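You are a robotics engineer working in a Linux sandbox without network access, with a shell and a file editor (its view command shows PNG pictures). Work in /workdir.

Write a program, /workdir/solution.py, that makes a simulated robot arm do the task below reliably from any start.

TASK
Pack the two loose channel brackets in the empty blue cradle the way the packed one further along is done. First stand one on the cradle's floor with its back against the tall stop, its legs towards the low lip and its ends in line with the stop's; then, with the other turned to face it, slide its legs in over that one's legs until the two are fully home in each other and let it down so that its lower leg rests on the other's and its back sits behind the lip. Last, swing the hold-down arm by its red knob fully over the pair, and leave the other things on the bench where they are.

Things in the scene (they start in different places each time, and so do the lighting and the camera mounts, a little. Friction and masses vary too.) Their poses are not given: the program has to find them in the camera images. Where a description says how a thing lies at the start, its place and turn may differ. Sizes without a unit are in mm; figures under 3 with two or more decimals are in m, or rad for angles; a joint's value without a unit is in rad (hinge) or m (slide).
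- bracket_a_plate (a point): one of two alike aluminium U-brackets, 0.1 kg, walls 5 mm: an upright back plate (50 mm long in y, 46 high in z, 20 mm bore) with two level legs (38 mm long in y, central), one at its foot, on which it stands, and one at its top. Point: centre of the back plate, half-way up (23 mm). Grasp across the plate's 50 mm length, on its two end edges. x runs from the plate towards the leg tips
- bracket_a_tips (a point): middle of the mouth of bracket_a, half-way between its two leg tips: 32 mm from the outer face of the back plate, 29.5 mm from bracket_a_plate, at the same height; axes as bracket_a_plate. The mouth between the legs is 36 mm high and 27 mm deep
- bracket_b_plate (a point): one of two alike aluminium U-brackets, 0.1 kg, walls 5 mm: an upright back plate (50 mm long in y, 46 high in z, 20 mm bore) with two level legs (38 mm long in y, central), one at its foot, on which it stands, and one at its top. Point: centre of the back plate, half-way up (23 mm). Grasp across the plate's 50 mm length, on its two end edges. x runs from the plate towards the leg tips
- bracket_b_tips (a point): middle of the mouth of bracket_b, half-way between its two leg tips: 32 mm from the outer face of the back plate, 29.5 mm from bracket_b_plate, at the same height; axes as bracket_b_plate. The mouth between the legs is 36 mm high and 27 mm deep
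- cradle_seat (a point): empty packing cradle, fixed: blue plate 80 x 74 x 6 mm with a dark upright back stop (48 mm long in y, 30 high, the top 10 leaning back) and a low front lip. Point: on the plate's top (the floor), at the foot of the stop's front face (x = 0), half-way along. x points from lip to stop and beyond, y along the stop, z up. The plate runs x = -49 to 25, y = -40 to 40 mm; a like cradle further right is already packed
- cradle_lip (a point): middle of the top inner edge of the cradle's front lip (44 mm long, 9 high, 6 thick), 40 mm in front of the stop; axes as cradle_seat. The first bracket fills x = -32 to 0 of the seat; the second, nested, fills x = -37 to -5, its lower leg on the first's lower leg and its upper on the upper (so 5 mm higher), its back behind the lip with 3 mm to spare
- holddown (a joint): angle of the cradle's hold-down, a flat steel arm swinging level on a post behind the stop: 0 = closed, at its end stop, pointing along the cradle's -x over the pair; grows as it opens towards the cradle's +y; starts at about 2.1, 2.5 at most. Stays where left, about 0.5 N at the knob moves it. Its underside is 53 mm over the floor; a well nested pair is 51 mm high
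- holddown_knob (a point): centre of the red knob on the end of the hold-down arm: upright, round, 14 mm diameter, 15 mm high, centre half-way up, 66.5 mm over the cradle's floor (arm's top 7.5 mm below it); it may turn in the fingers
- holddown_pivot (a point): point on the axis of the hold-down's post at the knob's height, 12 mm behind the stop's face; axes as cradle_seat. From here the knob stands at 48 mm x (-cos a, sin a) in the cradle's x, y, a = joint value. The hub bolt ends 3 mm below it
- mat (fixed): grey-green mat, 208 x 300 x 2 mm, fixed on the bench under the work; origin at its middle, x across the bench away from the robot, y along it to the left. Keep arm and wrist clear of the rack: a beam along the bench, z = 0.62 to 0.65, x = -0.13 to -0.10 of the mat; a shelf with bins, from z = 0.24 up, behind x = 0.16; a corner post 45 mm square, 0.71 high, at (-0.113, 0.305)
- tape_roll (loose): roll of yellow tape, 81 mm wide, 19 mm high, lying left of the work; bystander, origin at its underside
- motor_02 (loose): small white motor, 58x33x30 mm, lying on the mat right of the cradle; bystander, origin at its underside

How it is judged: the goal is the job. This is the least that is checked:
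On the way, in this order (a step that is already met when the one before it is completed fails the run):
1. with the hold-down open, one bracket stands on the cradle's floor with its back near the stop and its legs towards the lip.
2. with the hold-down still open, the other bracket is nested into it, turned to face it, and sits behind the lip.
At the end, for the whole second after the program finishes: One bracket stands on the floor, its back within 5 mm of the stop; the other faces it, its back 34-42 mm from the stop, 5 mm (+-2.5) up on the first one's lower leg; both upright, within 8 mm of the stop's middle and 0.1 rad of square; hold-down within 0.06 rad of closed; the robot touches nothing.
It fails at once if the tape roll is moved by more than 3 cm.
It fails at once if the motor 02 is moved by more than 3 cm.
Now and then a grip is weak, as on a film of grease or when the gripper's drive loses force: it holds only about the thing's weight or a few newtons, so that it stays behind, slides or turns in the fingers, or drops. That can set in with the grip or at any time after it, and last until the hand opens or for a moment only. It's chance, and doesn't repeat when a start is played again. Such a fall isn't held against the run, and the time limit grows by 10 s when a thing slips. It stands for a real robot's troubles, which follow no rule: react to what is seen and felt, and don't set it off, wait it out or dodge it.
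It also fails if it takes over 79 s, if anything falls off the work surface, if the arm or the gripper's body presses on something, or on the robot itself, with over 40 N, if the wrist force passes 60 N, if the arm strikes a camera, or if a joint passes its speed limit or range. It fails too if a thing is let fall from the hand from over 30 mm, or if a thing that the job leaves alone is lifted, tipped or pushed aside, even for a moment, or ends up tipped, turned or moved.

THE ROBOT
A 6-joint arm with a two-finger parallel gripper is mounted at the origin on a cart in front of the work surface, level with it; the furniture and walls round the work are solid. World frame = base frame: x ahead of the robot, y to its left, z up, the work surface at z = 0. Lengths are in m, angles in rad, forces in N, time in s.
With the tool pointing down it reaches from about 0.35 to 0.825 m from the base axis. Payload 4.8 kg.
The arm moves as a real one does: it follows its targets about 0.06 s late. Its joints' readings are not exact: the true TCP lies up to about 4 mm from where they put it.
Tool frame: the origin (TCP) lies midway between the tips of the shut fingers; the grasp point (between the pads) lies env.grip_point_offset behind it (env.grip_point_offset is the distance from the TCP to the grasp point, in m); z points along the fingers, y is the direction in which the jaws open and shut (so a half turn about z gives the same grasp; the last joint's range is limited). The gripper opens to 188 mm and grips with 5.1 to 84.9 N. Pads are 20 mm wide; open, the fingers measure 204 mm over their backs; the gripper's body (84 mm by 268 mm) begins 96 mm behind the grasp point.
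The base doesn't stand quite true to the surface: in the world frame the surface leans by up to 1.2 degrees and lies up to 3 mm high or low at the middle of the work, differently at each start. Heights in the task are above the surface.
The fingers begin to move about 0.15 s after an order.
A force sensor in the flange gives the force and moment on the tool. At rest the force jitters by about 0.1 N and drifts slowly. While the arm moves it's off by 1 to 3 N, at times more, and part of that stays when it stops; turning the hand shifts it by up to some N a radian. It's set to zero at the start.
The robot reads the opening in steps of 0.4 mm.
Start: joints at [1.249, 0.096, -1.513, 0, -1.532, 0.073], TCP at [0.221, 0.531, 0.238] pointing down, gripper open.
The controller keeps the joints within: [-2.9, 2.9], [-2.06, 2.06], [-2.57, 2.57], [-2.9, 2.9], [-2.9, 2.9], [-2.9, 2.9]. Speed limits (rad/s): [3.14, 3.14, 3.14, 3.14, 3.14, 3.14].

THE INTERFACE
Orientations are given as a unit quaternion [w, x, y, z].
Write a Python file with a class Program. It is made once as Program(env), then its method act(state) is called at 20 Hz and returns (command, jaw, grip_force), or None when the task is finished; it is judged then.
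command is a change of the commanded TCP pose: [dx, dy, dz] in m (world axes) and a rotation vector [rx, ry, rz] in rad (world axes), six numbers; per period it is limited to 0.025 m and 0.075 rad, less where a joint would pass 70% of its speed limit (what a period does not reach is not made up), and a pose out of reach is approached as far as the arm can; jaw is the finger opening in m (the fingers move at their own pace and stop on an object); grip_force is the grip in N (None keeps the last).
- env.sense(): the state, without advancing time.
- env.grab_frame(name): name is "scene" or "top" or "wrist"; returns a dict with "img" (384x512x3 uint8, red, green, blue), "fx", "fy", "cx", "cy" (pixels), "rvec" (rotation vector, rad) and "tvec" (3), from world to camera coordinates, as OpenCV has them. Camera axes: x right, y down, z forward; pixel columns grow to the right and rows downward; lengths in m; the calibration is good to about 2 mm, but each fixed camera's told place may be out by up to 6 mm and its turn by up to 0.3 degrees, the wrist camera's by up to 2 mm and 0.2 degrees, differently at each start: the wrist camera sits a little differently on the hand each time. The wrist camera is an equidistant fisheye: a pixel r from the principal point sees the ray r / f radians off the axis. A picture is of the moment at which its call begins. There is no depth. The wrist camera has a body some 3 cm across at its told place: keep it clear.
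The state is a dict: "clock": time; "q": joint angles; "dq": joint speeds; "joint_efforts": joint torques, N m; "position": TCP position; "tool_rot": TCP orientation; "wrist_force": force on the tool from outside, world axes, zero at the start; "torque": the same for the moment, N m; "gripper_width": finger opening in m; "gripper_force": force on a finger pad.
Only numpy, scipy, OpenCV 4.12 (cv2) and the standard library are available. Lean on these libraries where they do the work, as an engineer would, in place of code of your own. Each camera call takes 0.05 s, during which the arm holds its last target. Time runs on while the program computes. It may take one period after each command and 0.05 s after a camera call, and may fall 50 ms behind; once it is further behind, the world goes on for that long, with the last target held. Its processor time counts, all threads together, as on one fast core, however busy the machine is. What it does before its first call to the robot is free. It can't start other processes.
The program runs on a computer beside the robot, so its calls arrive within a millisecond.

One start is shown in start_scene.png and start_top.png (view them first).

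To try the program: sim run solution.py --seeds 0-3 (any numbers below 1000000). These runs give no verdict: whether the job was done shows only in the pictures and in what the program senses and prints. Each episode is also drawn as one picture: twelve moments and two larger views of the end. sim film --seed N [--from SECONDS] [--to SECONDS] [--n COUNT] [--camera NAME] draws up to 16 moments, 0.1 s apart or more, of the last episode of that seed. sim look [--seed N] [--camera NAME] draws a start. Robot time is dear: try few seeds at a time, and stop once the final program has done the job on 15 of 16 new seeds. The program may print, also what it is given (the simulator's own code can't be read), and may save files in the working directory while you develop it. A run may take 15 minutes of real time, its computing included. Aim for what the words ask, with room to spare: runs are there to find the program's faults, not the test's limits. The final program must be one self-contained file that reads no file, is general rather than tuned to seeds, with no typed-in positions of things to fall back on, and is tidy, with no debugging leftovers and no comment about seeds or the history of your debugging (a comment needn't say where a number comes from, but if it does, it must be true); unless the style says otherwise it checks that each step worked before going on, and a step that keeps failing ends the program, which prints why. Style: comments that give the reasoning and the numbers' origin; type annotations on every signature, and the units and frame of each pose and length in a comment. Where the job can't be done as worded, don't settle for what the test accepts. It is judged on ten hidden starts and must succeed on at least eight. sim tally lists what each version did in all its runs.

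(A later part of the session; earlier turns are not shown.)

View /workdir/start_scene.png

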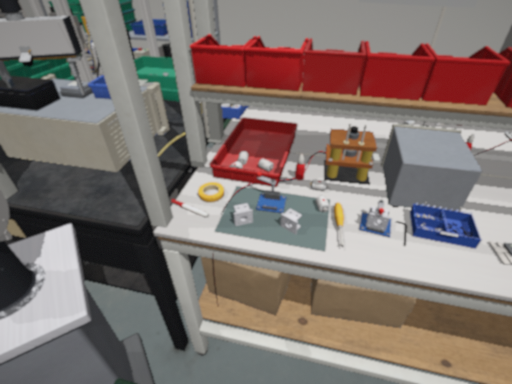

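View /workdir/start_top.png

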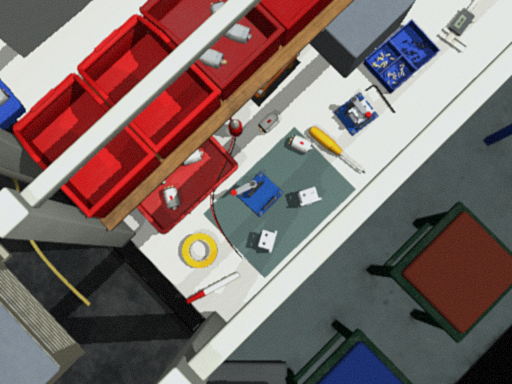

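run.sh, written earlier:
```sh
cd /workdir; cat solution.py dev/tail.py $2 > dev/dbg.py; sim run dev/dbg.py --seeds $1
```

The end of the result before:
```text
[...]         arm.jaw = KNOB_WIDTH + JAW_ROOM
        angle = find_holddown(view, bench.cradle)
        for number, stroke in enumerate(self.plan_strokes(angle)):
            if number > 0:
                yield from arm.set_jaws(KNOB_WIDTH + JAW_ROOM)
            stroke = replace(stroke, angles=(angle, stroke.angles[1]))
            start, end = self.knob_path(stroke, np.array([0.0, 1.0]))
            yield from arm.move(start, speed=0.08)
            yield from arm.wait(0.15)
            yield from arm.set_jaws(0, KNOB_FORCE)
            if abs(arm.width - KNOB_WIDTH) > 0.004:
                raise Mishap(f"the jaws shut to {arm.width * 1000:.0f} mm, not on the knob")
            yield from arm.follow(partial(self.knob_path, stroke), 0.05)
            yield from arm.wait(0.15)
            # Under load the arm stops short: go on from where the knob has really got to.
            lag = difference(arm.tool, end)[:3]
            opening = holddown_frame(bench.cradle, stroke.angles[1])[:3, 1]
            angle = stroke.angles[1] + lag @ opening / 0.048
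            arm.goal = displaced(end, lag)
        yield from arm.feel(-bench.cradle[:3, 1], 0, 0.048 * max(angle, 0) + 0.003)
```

```bash
cd /workdir && sed -n 284,360p solution.py; echo ......; sed -n 915,935p solution.py; awk 'length>105{print FILENAME": "FNR": "length}' solution.py; cat dev/run.sh; cat dev/inj1.py; cat dev/tail.py
```

```text
                grid = np.dstack([x, y, np.full_like(x, level * layer)])
                evidence[level] = edge_evidence(views, masks, apply(area, grid))
            score += evidence[level][way, j:j + 2 * ny + 1, i:i + 2 * nx + 1]
        _, best, _, (i, j) = cv2.minMaxLoc(score)
        place = area @ displaced(attitude, [(i - nx) * cell, (j - ny) * cell, 0])
        matches.append((best / len(highest), place))
    return [place for _, place in sorted(matches, key=lambda match: -match[0])]


def match_edges(view: View, shape: Shape, place: Pose, others: Sequence[Body],
                reach: float) -> tuple[Array, Array, Array, Array]:
    """Look up to `reach` pixels to either side of each visible edge point for the real edge.

    Returns the points (shape's frame), their pixels, the edges' normals in the picture and
    the distance in pixels along these to the edge found (nan where there is none).
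    """
    world = apply(place, shape.points)
    pixels = view.project(world)
    along = view.project(apply(place, shape.points + 1e-3 * shape.tangents)) - pixels
    length = norm(along, axis=1)
    along /= length[:, None] + 1e-9
    use = np.flatnonzero(view.sees(world, [(shape, place), *others]) & (length > length.max() / 4))
    # Parallel edges under 2.5 pixels apart blur into one, which is put down to the upper.
    pairs = use[cKDTree(pixels[use]).query_pairs(2.5, output_type="ndarray")]
    a, b = np.vstack([pairs, pairs[:, ::-1]]).T
    merged = (np.abs((along[a] * along[b]).sum(axis=1)) > 0.9) & (world[a, 2] < world[b, 2] - 0.004)
    use = np.setdiff1d(use, a[merged])
    pixels, along = pixels[use], along[use]
    normals = along[:, ::-1] * [1, -1]
    if not len(use):
        return shape.points[use], pixels, normals, np.zeros(0)

    offsets = np.arange(-reach - 1, reach + 1.1, 0.5)
    line = pixels[:, None] + offsets[:, None] * normals[:, None]
    left, right = (sample(view.light, line + side * along[:, None]) for side in (-0.75, 0.75))
    brightness = np.maximum(left[..., :1].mean(axis=1, keepdims=True), 0.02)
    grey_level = GAMMA * brightness ** (1 - 1 / GAMMA) / 255  # how much light one is worth here
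    left, right = left / grey_level, right / grey_level
    profile = (left + right) / 2
    slope = norm(profile[:, 2:] - profile[:, :-2], axis=2)
    skew = norm(right - left, axis=2)[:, 2:-2] / 1.5
    before, here, after = slope[:, :-2], slope[:, 1:-1], slope[:, 2:]
    is_edge = (here > before) & (here >= after) & (here > MIN_EDGE) & (skew < here / 2)
    # A parabola through three samples puts the steepest point between them.
    where = offsets[2:-2] + 0.25 * (after - before) / np.maximum(2 * here - before - after, 1e-6)
    merit = is_edge * np.sqrt(here) * np.exp(-(offsets[2:-2] / reach) ** 2)
    found = where[np.arange(len(use)), merit.argmax(axis=1)]
    return shape.points[use], pixels, normals, np.where(is_edge.any(axis=1), found, np.nan)


def support(views: Sequence[View], shape: Shape, place: Pose, others: Sequence[Body] = ()) -> float:
    """Share (0 to 1) of the visible edge points that have a real edge within about a pixel."""
    misses = np.concatenate([match_edges(v, shape, place, others, 2)[3] for v in views])
    return float(np.nansum(np.exp(-0.5 * misses ** 2)) / max(len(misses), 30))


def fit(views: Sequence[View], shape: Shape, guess: Pose, doubt: ArrayLike,
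        others: Sequence[Body] = (), reaches: Sequence[float] = (5, 3, 2)) -> tuple[float, Pose]:
    """Refine a pose until the shape's edges lie on the pictures'; returns (support, pose).

    doubt is how far the guess may be out along and about the shape's own axes (0 = fixed).
    """
    doubt = np.asarray(doubt, float)
    to_step = np.diag(doubt)[:, doubt > 0]
    unknowns = np.zeros(to_step.shape[1])  # in units of the doubt

    def placed(values: Array) -> Pose:
        return guess @ displaced(np.eye(4), to_step @ values)

    def residuals(values: Array, edges: list[tuple[View, Array, Array, Array]], scale: float) -> Array:
        place = placed(values)
        miss = np.concatenate([(view.project(apply(place, points)) * normals).sum(axis=1) - target
                               for view, points, normals, target in edges])
        # Cauchy loss on the edges only: stray matches must give way, the doubts must not.
        return np.r_[values, np.sign(miss) * scale * np.sqrt(np.log1p((miss / scale) ** 2))]

    for reach in reaches:
......
        yield from self.arm.move(swing(np.zeros(1))[0], speed=0.38)
        yield from self.arm.follow(swing, 0.38)
        # On the way out it comes down, to pass under the beam.
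        yield from self.arm.move(pose(yaw=end) @ leaning((0.5, 0, 0.13), 0.5, 0), speed=0.38)

    def survey(self, rack: Pose, mat: Pose) -> Steps:
        """Find mat, cradle and brackets in two wrist pictures taken 13 cm apart."""
        views = []
        for y, lean in ((-0.10, 0.25), (0.03, 0.4)):
            yield from self.arm.move(mat @ leaning((-0.085, y, 0.12), 0, lean))
            views.append((yield from self.arm.look()))
        # This fit also gives the bench's tilt, which everything standing on it shares.
        seen, mat = fit(views, MAT, mat, (0.01, 0.01, 0.01, 0.03, 0.03, 0.03), reaches=(14, 7, 3, 2))
        guesses = search(views, CRADLE, mat, (0.1, 0.13), turns(72, 0.006), 0.002)
        quality, cradle = best_fit(views, CRADLE, guesses[:4], STANDING)
        if min(seen, quality) < MIN_SUPPORT:
            raise Failure("the wrist camera doesn't show the mat and the empty cradle")
        self.bench = bench = Bench(rack, mat, cradle)
        for index in range(2):
            others = bench.others(index)
            guesses = search(views, BRACKET, mat, (0.1, 0.15), turns(60, 0.023), 0.00177, others)
cd /workdir; cat solution.py dev/tail.py $2 > dev/dbg.py; sim run dev/dbg.py --seeds $1

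# ---- fault injection: the jaws are loosened for a moment, unknown to the program
_P1=Program
class Program(_P1):
    cur=None; t0=None
    def pick(self,i,g):
        self.cur=(i,any(g is x for x in PACKING_GRIPS[i]))
        return (yield from _P1.pick(self,i,g))
    def act(self,st):
        if self.t0 and st['clock']<self.t0+.6: st['gripper_width']=min(st['gripper_width'],self.w)
        c=_P1.act(self,st)
        if c is None: return c
        a=self.arm
        if self.t0 is None and a.held_width and self.cur:
            x,y,z=(inv(self.bench.cradle)@a.tool)[:3,3]*1e3
            k=CASES[_name()] if isinstance(CASES,dict) else CASES
            if {'lift0':self.cur==(0,True) and z>40,'lip0':self.cur==(0,True) and x>-62,'over0':self.cur==(0,True) and x>-35,'carry1':self.cur==(1,True) and z>33,
                'slide1':self.cur==(1,True) and abs(y)<4 and x>-66,'late1':self.cur==(1,True) and abs(y)<4 and x>-46}[k]:
                self.t0=st['clock']; self.w=a.width; print('INJECT',k)
        if self.t0 and st['clock']<self.t0+.25: return c[0],self.w+.003,c[2]
        return c
CASES={'8a148146':'lift0','1f266bf5':'lip0','ce409f4f':'carry1','a52b529c':'slide1','57751e5b':'late1','a9309430':'over0'}


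# ---- development logging
import pickle, sys, os
np.set_printoptions(precision=1,suppress=True,linewidth=200)
_P=[None]; _L={'log':[],'views':[],'fits':[]}
def _s(T):return np.r_[T[:3,3]*1e3,Rotation.from_matrix(T[:3,:3]).as_euler('ZYX',degrees=True)]
def _t():return '%5.1f'%_P[0].arm.state['clock']
_lines=[]
_print=print
def print(*a):
    _print(_t(),*a); _lines.append(' '.join(map(str,(_t(),'##',*a))))
def _name(): return '%08x'%(int(abs(_L['views'][0][0]['tvec'][0])*1e12)%2**32)
def _log(*a):
    _lines.append(' '.join(map(str,(_t(),*a)))); open('/workdir/data/r_%s.txt'%_name(),'w').write('\n'.join(_lines)+'\n')
_vi=View.__init__
def _v(self,frame,tool=None,opening=0):
    _vi(self,frame,tool,opening); self.id=len(_L['views']); _L['views'].append((frame,tool,opening,_P[0].arm.state['clock']))
View.__init__=_v
def _wrapfit(f):
    def g(views,shape,guess,*a,**k):
        r=f(views,shape,guess,*a,**k); fr=sys._getframe(1); who=fr.f_code.co_name
        if who not in('<genexpr>','find_mat','find_rack') and not(who=='track' and f.__name__=='fit'):
            n=[k for k in('MAT','CRADLE','BRACKET','HOLDDOWN') if globals()[k] is shape][0]
            b=getattr(_P[0],'bench',None)
            _log('v%d'%views[-1].id,(fr.f_back.f_back if who=='track' else fr.f_back).f_code.co_name,n,'%.2f'%r[0],_s(inv(b.mat)@r[1] if b else r[1]),'d',_s(inv(guess)@r[1]) if isinstance(guess,np.ndarray) else '')
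            _L['fits'].append(([v.id for v in views],n,r,guess,None))
        return r
    return g
fit=_wrapfit(fit); best_fit=_wrapfit(best_fit)
_tr=track; _tw=_wrapfit(lambda v,s,g,*a:_tr(v,g,*a))
def track(v,g,*a): return _tw(v,BRACKET,g,*a)
_feel=Arm.feel
def _f(self,d,free,further,*a,**k):
    p=self.tool[:3,3]; n=len(_L['log']); f0=self.force
    r=yield from _feel(self,d,free,further,*a,**k)
    _log('feel',d,'free %.1f+%.1f went %.1f'%(free*1e3,further*1e3,(self.tool[:3,3]-p)@d*1e3),r,'peak %.1f'%max(norm(s['wrist_force']-f0) for s,_ in _L['log'][n:]))
    return r
Arm.feel=_f
_P0=Program
class Program(_P0):
    def pack(self,i):
        yield from _P0.pack(self,i)
        _log('MISFIT',i,self.bench.misfit(i)*1e3)
    def pick(self,i,g):
        _log('pick',i,_s(g.tool),g.width)
        h=yield from _P0.pick(self,i,g)
        _log('held',_s(g.tool@h.actual),self.arm.width,self.arm.state['gripper_force'])
        return h
    def dump(self):
        _L['lines']=_lines; b=getattr(self,'bench',None); _L['bench']=b and (b.mat,b.cradle,b.brackets)
        n='%08x'%(int(abs(_L['views'][0][0]['tvec'][0])*1e12)%2**32)
        pickle.dump(_L,open('/workdir/data/r_%s.pkl'%n,'wb')); open('/workdir/data/r_%s.txt'%n,'w').write('\n'.join(_lines)+'\n'); _print('log',n)
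        if b and len(b.brackets)==2:_print(b.misfit(0)*1e3,b.misfit(1)*1e3)
    def act(self,st):
        _P[0]=self
        try: c=_P0.act(self,st)
        except Exception:
            import traceback; _print(traceback.format_exc()); c=None
        _L['log'].append((st,self.arm.goal))
        if c is None or (norm(st['wrist_force'])>40) or (78<st['clock']<78.1): self.dump()
        return c
```

```bash
cd /workdir && PYTHONPATH=dev python3 - <<'E'
from ed import Ed
with Ed() as e:
    e.r("[(BRACKET, place), *others]) > 0.35:","[(BRACKET, place), *others]) > 0.48:")
    e.r("""            # places up on the lip as well, and believe them if the back plate shows there.
""","""            # places up on the lip as well, and believe them if the back plate shows there (its
            # support measures over 0.5 when it is there and under 0.4 when not).
""")
    e.r("""        The first is the trial lift.  Then the lowest clear route is taken,
        as a bracket that falls only a little stays upright.
""","""        The first is a short lift, after which the pick is checked.  Then the lowest clear
        route is taken, as a bracket that falls only a little stays upright.
""")
    e.r("TRIAL_LIFT = 0.008  # enough to show a weak grip, too little for a fall to topple the bracket",
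        "SHORT_LIFT = 0.008  # enough to see that the bracket came along, too little for it to topple")
    e.r('''    def raised(self, frame: Pose, rise: float) -> Pose:
''','''    def raised(self, frame: Pose, rise: float) -> Pose:
        """A frame shifted along the mat's normal."""
''')
    e.r('''    def tool(self) -> Pose:
''','''    def tool(self) -> Pose:
        """The TCP's pose by the joint readings."""
''')
    e.r('''    def force(self) -> Array:
''','''    def force(self) -> Array:
        """Force on the tool in N, world axes."""
''')
    e.r('''    def width(self) -> float:
''','''    def width(self) -> float:
        """Opening of the fingers in m."""
''')
    e.r('''    def wait(self, seconds: float) -> Steps:
''','''    def wait(self, seconds: float) -> Steps:
        """Hold the present goal."""
''')
    e.r('''    def act(self, state: dict[str, Any]) -> Command | None:
''','''    def act(self, state: dict[str, Any]) -> Command | None:
        """This period's command, or None once the job is done or can't go on."""
''')
    e.r('''    def job(self) -> Steps:
''','''    def job(self) -> Steps:
        """Find everything, pack until both brackets are seen to be seated, then close up."""
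''')
E
sed -i 's/TRIAL_LIFT/SHORT_LIFT/g; s/\btrial\b/picked/g' solution.py; grep -n "picked\|SHORT_LIFT" solution.py; python3 -m pyflakes solution.py 2>&1 | head; sim run solution.py --seeds 100-103
```

```text
578:SHORT_LIFT = 0.008  # enough to see that the bracket came along, too little for it to topple
634:        picked = self.raised(start, SHORT_LIFT)
635:        lowest = apply(inv(self.mat) @ picked, BRACKET.points)[:, 2].min()
637:            lifted = self.raised(picked, max(floor - lowest, 0))
643:                    return [picked @ inv(held), *route, end @ inv(held)]
1019:        yield from self.carry(index, hold, bench.raised(spot, SHORT_LIFT))
1020:        yield from self.arm.feel(-bench.up, SHORT_LIFT - 0.003, 0.007)
1125:                raise Failure(f"bracket {lost + 1} is not to be found in a pose it can be picked from")
seed 100: ran (49.62 s, 1.57 s of it while the program computed)
  peaks (forces smoothed over 0.04 s; joint_speed as a share of its limit): {'wrist_N': 7.99, 'joint_speed': 0.61}
  printed:
    Done: the pair is nested and the hold-down closed.
seed 101: ran (49.55 s, 1.7 s of it while the program computed)
  peaks (forces smoothed over 0.04 s; joint_speed as a share of its limit): {'wrist_N': 10.4, 'joint_speed': 0.66}
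  printed:
    Done: the pair is nested and the hold-down closed.
seed 102: ran (49.98 s, 1.68 s of it while the program computed)
  peaks (forces smoothed over 0.04 s; joint_speed as a share of its limit): {'wrist_N': 11.45, 'joint_speed': 0.64}
  printed:
    Done: the pair is nested and the hold-down closed.
seed 103: ran (49.53 s, 1.73 s of it while the program computed)
  peaks (forces smoothed over 0.04 s; joint_speed as a share of its limit): {'wrist_N': 8.13, 'joint_speed': 0.64}
  printed:
    Done: the pair is nested and the hold-down closed.
seed 100 drawn, picture: /workdir/pics/film_47_100.png
seed 101 drawn, picture: /workdir/pics/film_47_101.png
seed 102 drawn, picture: /workdir/pics/film_47_102.png
seed 103 drawn, picture: /workdir/pics/film_47_103.png
4 run
```

View /workdir/pics/film_47_100.png

View /workdir/pics/film_47_102.png

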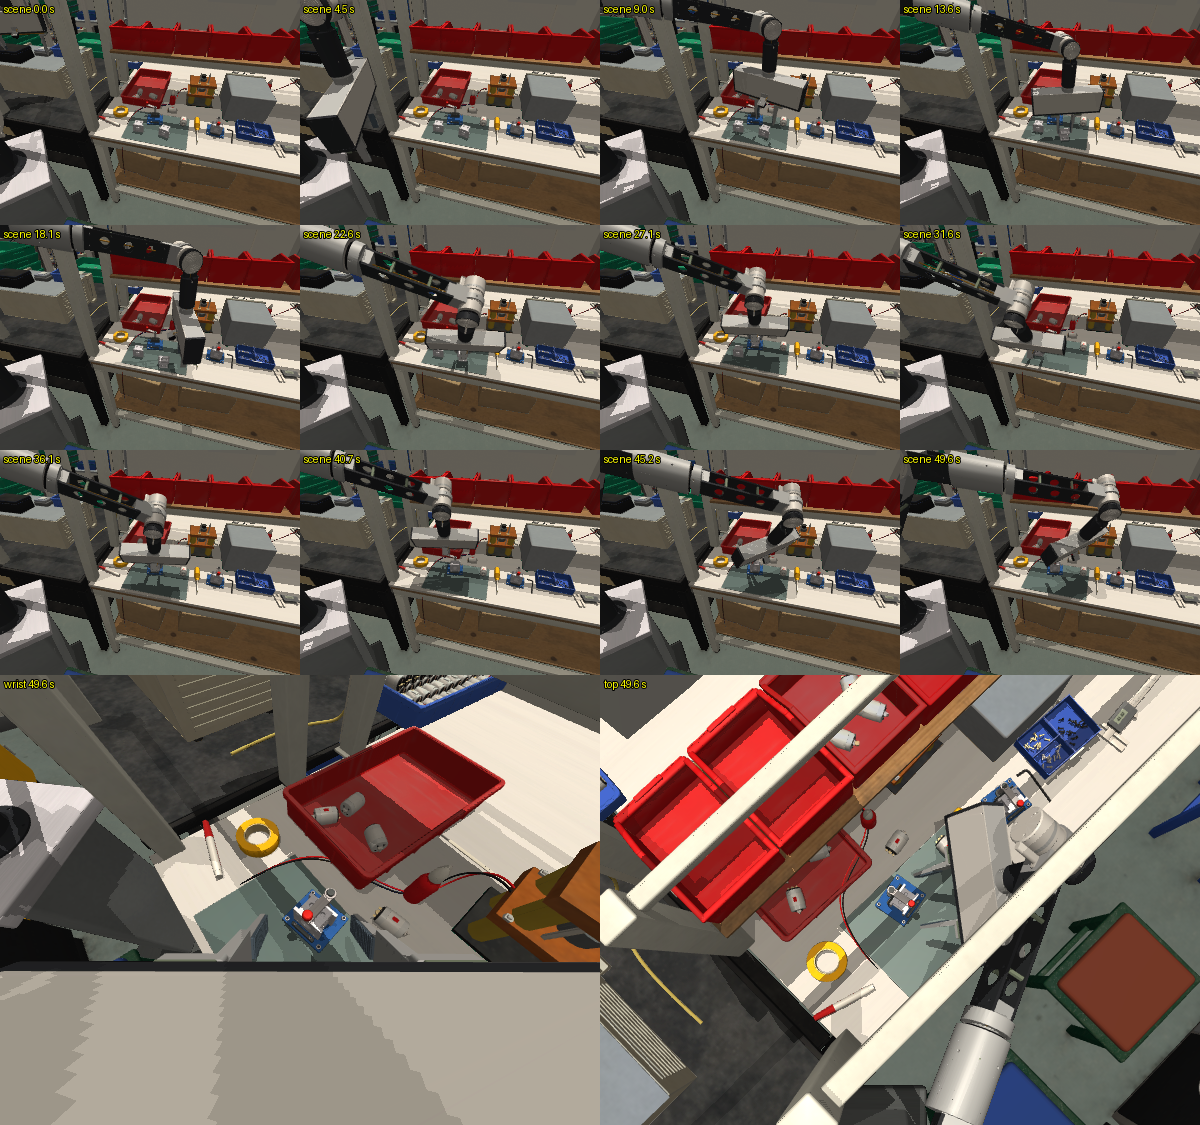

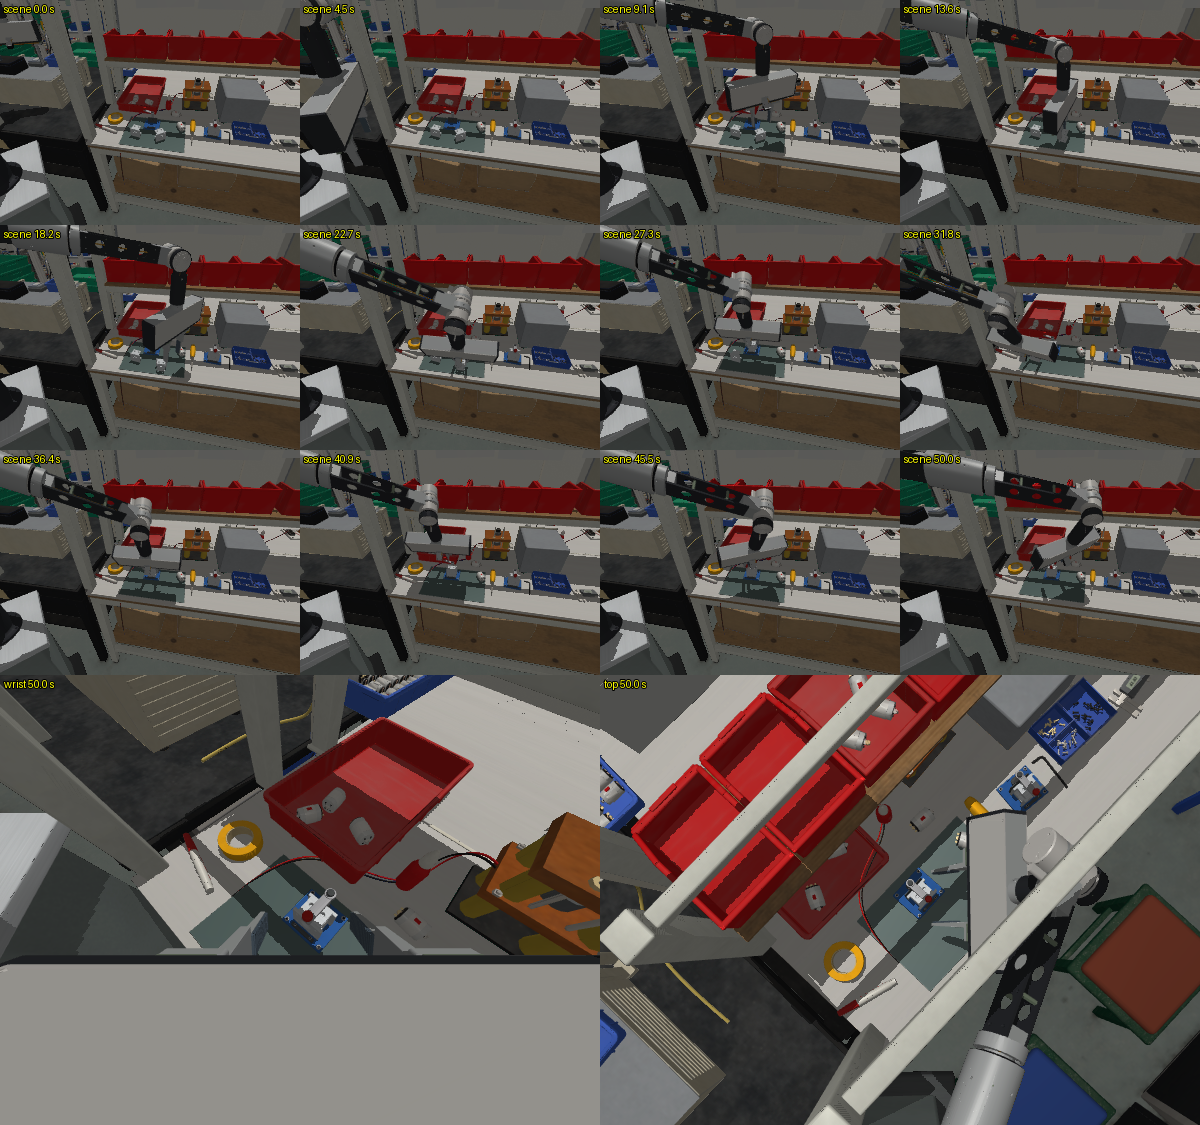

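```bash
cd /workdir && sim run solution.py --seeds 104-107
```

```text
seed 104: ran (49.81 s, 1.66 s of it while the program computed)
  peaks (forces smoothed over 0.04 s; joint_speed as a share of its limit): {'wrist_N': 8.89, 'joint_speed': 0.64}
  printed:
    Done: the pair is nested and the hold-down closed.
seed 105: ran (49.43 s, 1.57 s of it while the program computed)
  peaks (forces smoothed over 0.04 s; joint_speed as a share of its limit): {'wrist_N': 12.94, 'joint_speed': 0.7}
  printed:
    Done: the pair is nested and the hold-down closed.
seed 106: ran (50.1 s, 1.65 s of it while the program computed)
  peaks (forces smoothed over 0.04 s; joint_speed as a share of its limit): {'wrist_N': 9.54, 'joint_speed': 0.67}
  printed:
    Done: the pair is nested and the hold-down closed.
seed 107: ran (48.95 s, 1.55 s of it while the program computed)
  peaks (forces smoothed over 0.04 s; joint_speed as a share of its limit): {'wrist_N': 7.27, 'joint_speed': 0.59}
  printed:
    Done: the pair is nested and the hold-down closed.
seed 104 drawn, picture: /workdir/pics/film_51_104.png
seed 105 drawn, picture: /workdir/pics/film_51_105.png
seed 106 drawn, picture: /workdir/pics/film_51_106.png
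seed 107 drawn, picture: /workdir/pics/film_51_107.png
4 run
```

```bash
cd /workdir && cat > dev/ends.py <<'E'
import cv2,glob,sys,numpy as np
T=[]
for s in sys.argv[1:]:
    f=sorted(glob.glob(f'pics/film_*_{s}.png'))[-1]; im=cv2.imread(f)
    a=cv2.resize(im[860:980,255:375],(360,360),interpolation=cv2.INTER_CUBIC)
    cv2.putText(a,s,(5,20),0,.7,(0,255,255),2); T.append(a)
cv2.imwrite('pics/m.png',np.vstack([np.hstack(T[i:i+4]) for i in range(0,len(T),4)]))
E
python3 dev/ends.py 100 101 102 103 104 105 106 107
```

View /workdir/pics/m.png

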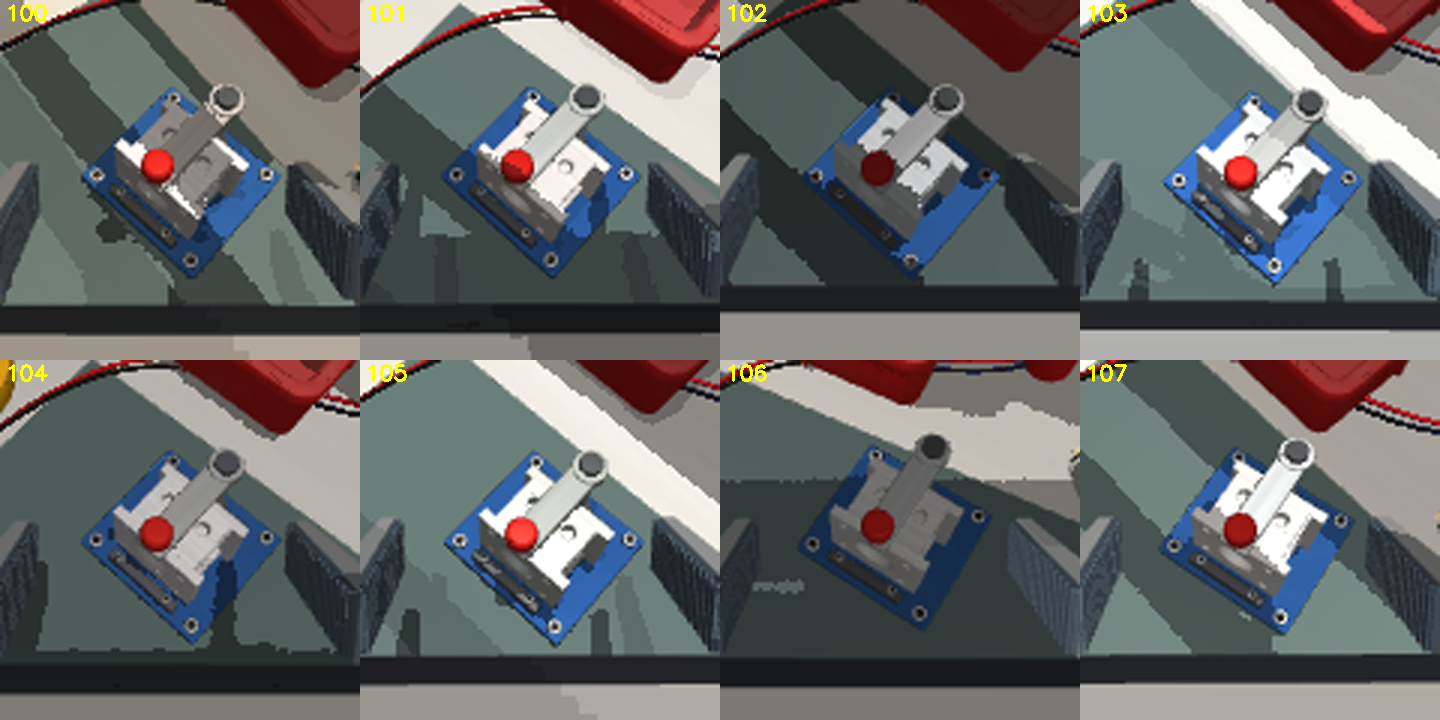

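```bash
cd /workdir && sim run solution.py --seeds 108-111
```

```text
seed 108: ran (49.83 s, 1.52 s of it while the program computed)
  peaks (forces smoothed over 0.04 s; joint_speed as a share of its limit): {'wrist_N': 8.26, 'joint_speed': 0.6}
  printed:
    Done: the pair is nested and the hold-down closed.
seed 109: ran (52.57 s, 1.72 s of it while the program computed)
  peaks (forces smoothed over 0.04 s; joint_speed as a share of its limit): {'wrist_N': 9.87, 'joint_speed': 0.66}
  printed:
    Bracket 1: the grip feels weak; gripping again.
    Bracket 1: the grip feels weak; gripping again.
    Done: the pair is nested and the hold-down closed.
seed 110: ran (50.88 s, 1.88 s of it while the program computed)
  peaks (forces smoothed over 0.04 s; joint_speed as a share of its limit): {'wrist_N': 7.07, 'joint_speed': 0.56}
  printed:
    Done: the pair is nested and the hold-down closed.
seed 111: ran (49.79 s, 1.69 s of it while the program computed)
  peaks (forces smoothed over 0.04 s; joint_speed as a share of its limit): {'wrist_N': 9.1, 'joint_speed': 0.6}
  printed:
    Done: the pair is nested and the hold-down closed.
seed 108 drawn, picture: /workdir/pics/film_55_108.png
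seed 109 drawn, picture: /workdir/pics/film_55_109.png
seed 110 drawn, picture: /workdir/pics/film_55_110.png
seed 111 drawn, picture: /workdir/pics/film_55_111.png
4 run
```

```bash
cd /workdir && sim run solution.py --seeds 112-115; python3 dev/ends.py 108 109 110 111 112 113 114 115; sim tally | tail -25
```

View /workdir/pics/m.png

```text
seed 112: ran (49.58 s, 1.52 s of it while the program computed)
  peaks (forces smoothed over 0.04 s; joint_speed as a share of its limit): {'wrist_N': 10.54, 'joint_speed': 0.68}
  printed:
    Done: the pair is nested and the hold-down closed.
seed 113: ran (49.95 s, 1.65 s of it while the program computed)
  peaks (forces smoothed over 0.04 s; joint_speed as a share of its limit): {'wrist_N': 6.77, 'joint_speed': 0.67}
  printed:
    Done: the pair is nested and the hold-down closed.
seed 114: ran (47.61 s, 1.86 s of it while the program computed)
  peaks (forces smoothed over 0.04 s; joint_speed as a share of its limit): {'wrist_N': 11.78, 'joint_speed': 0.65}
  printed:
    Done: the pair is nested and the hold-down closed.
seed 115: ran (50.28 s, 1.78 s of it while the program computed)
  peaks (forces smoothed over 0.04 s; joint_speed as a share of its limit): {'wrist_N': 11.22, 'joint_speed': 0.64}
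  printed:
    Done: the pair is nested and the hold-down closed.
seed 112 drawn, picture: /workdir/pics/film_59_112.png
seed 113 drawn, picture: /workdir/pics/film_59_113.png
seed 114 drawn, picture: /workdir/pics/film_59_114.png
seed 115 drawn, picture: /workdir/pics/film_59_115.png
4 run
versions 1-4: 5 runs
version 5, dev/probe3.py: 8 runs, on seeds 1-8; peak wrist force 3 N, highest fall 0 mm, largest shift of a thing to be left alone 0 mm
version 6, dev/dbg.py: 1 runs, on seeds 0; peak wrist force 17 N, highest fall 0 mm, largest shift of a thing to be left alone 0 mm
version 7, dev/dbg.py: 1 runs, on seeds 0; peak wrist force 2 N, highest fall 0 mm, largest shift of a thing to be left alone 0 mm
version 8, dev/dbg.py: 1 runs, on seeds 0; peak wrist force 19 N, highest fall 0 mm, largest shift of a thing to be left alone 0 mm
version 9, dev/dbg.py: 3 runs, on seeds 0-2; peak wrist force 4 N, highest fall 0 mm, largest shift of a thing to be left alone 0 mm
version 10, dev/dbg.py: 3 runs, on seeds 0-2; peak wrist force 18 N, highest fall 1 mm, largest shift of a thing to be left alone 0 mm
version 11, dev/dbg.py: 3 runs, on seeds 0-2; peak wrist force 23 N, highest fall 0 mm, largest shift of a thing to be left alone 0 mm
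version 12, dev/dbg.py: 4 runs, on seeds 3-6; peak wrist force 10 N, highest fall 0 mm, largest shift of a thing to be left alone 0 mm
version 13, dev/dbg.py: 4 runs, on seeds 4-5,7-8; peak wrist force 0 N, highest fall 0 mm, largest shift of a thing to be left alone 0 mm
version 14, dev/dbg.py: 4 runs, on seeds 4-5,7-8; peak wrist force 14 N, highest fall 0 mm, largest shift of a thing to be left alone 0 mm
version 15, dev/dbg.py: 6 runs, on seeds 3-8; peak wrist force 19 N, highest fall 10 mm, largest shift of a thing to be left alone 0 mm
version 16, solution.py as it stands: 16 runs, on seeds 100-115; peak wrist force 13 N, highest fall 0 mm, largest shift of a thing to be left alone 0 mm
```

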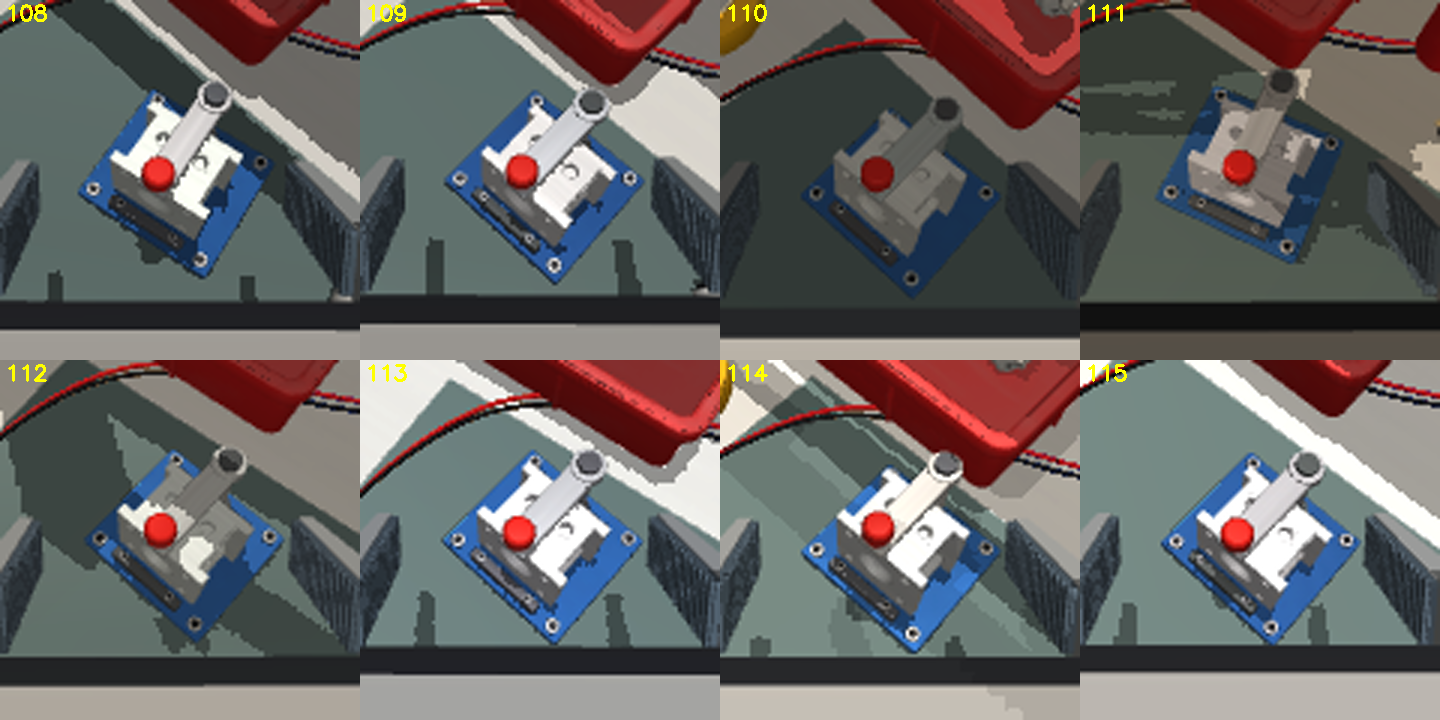

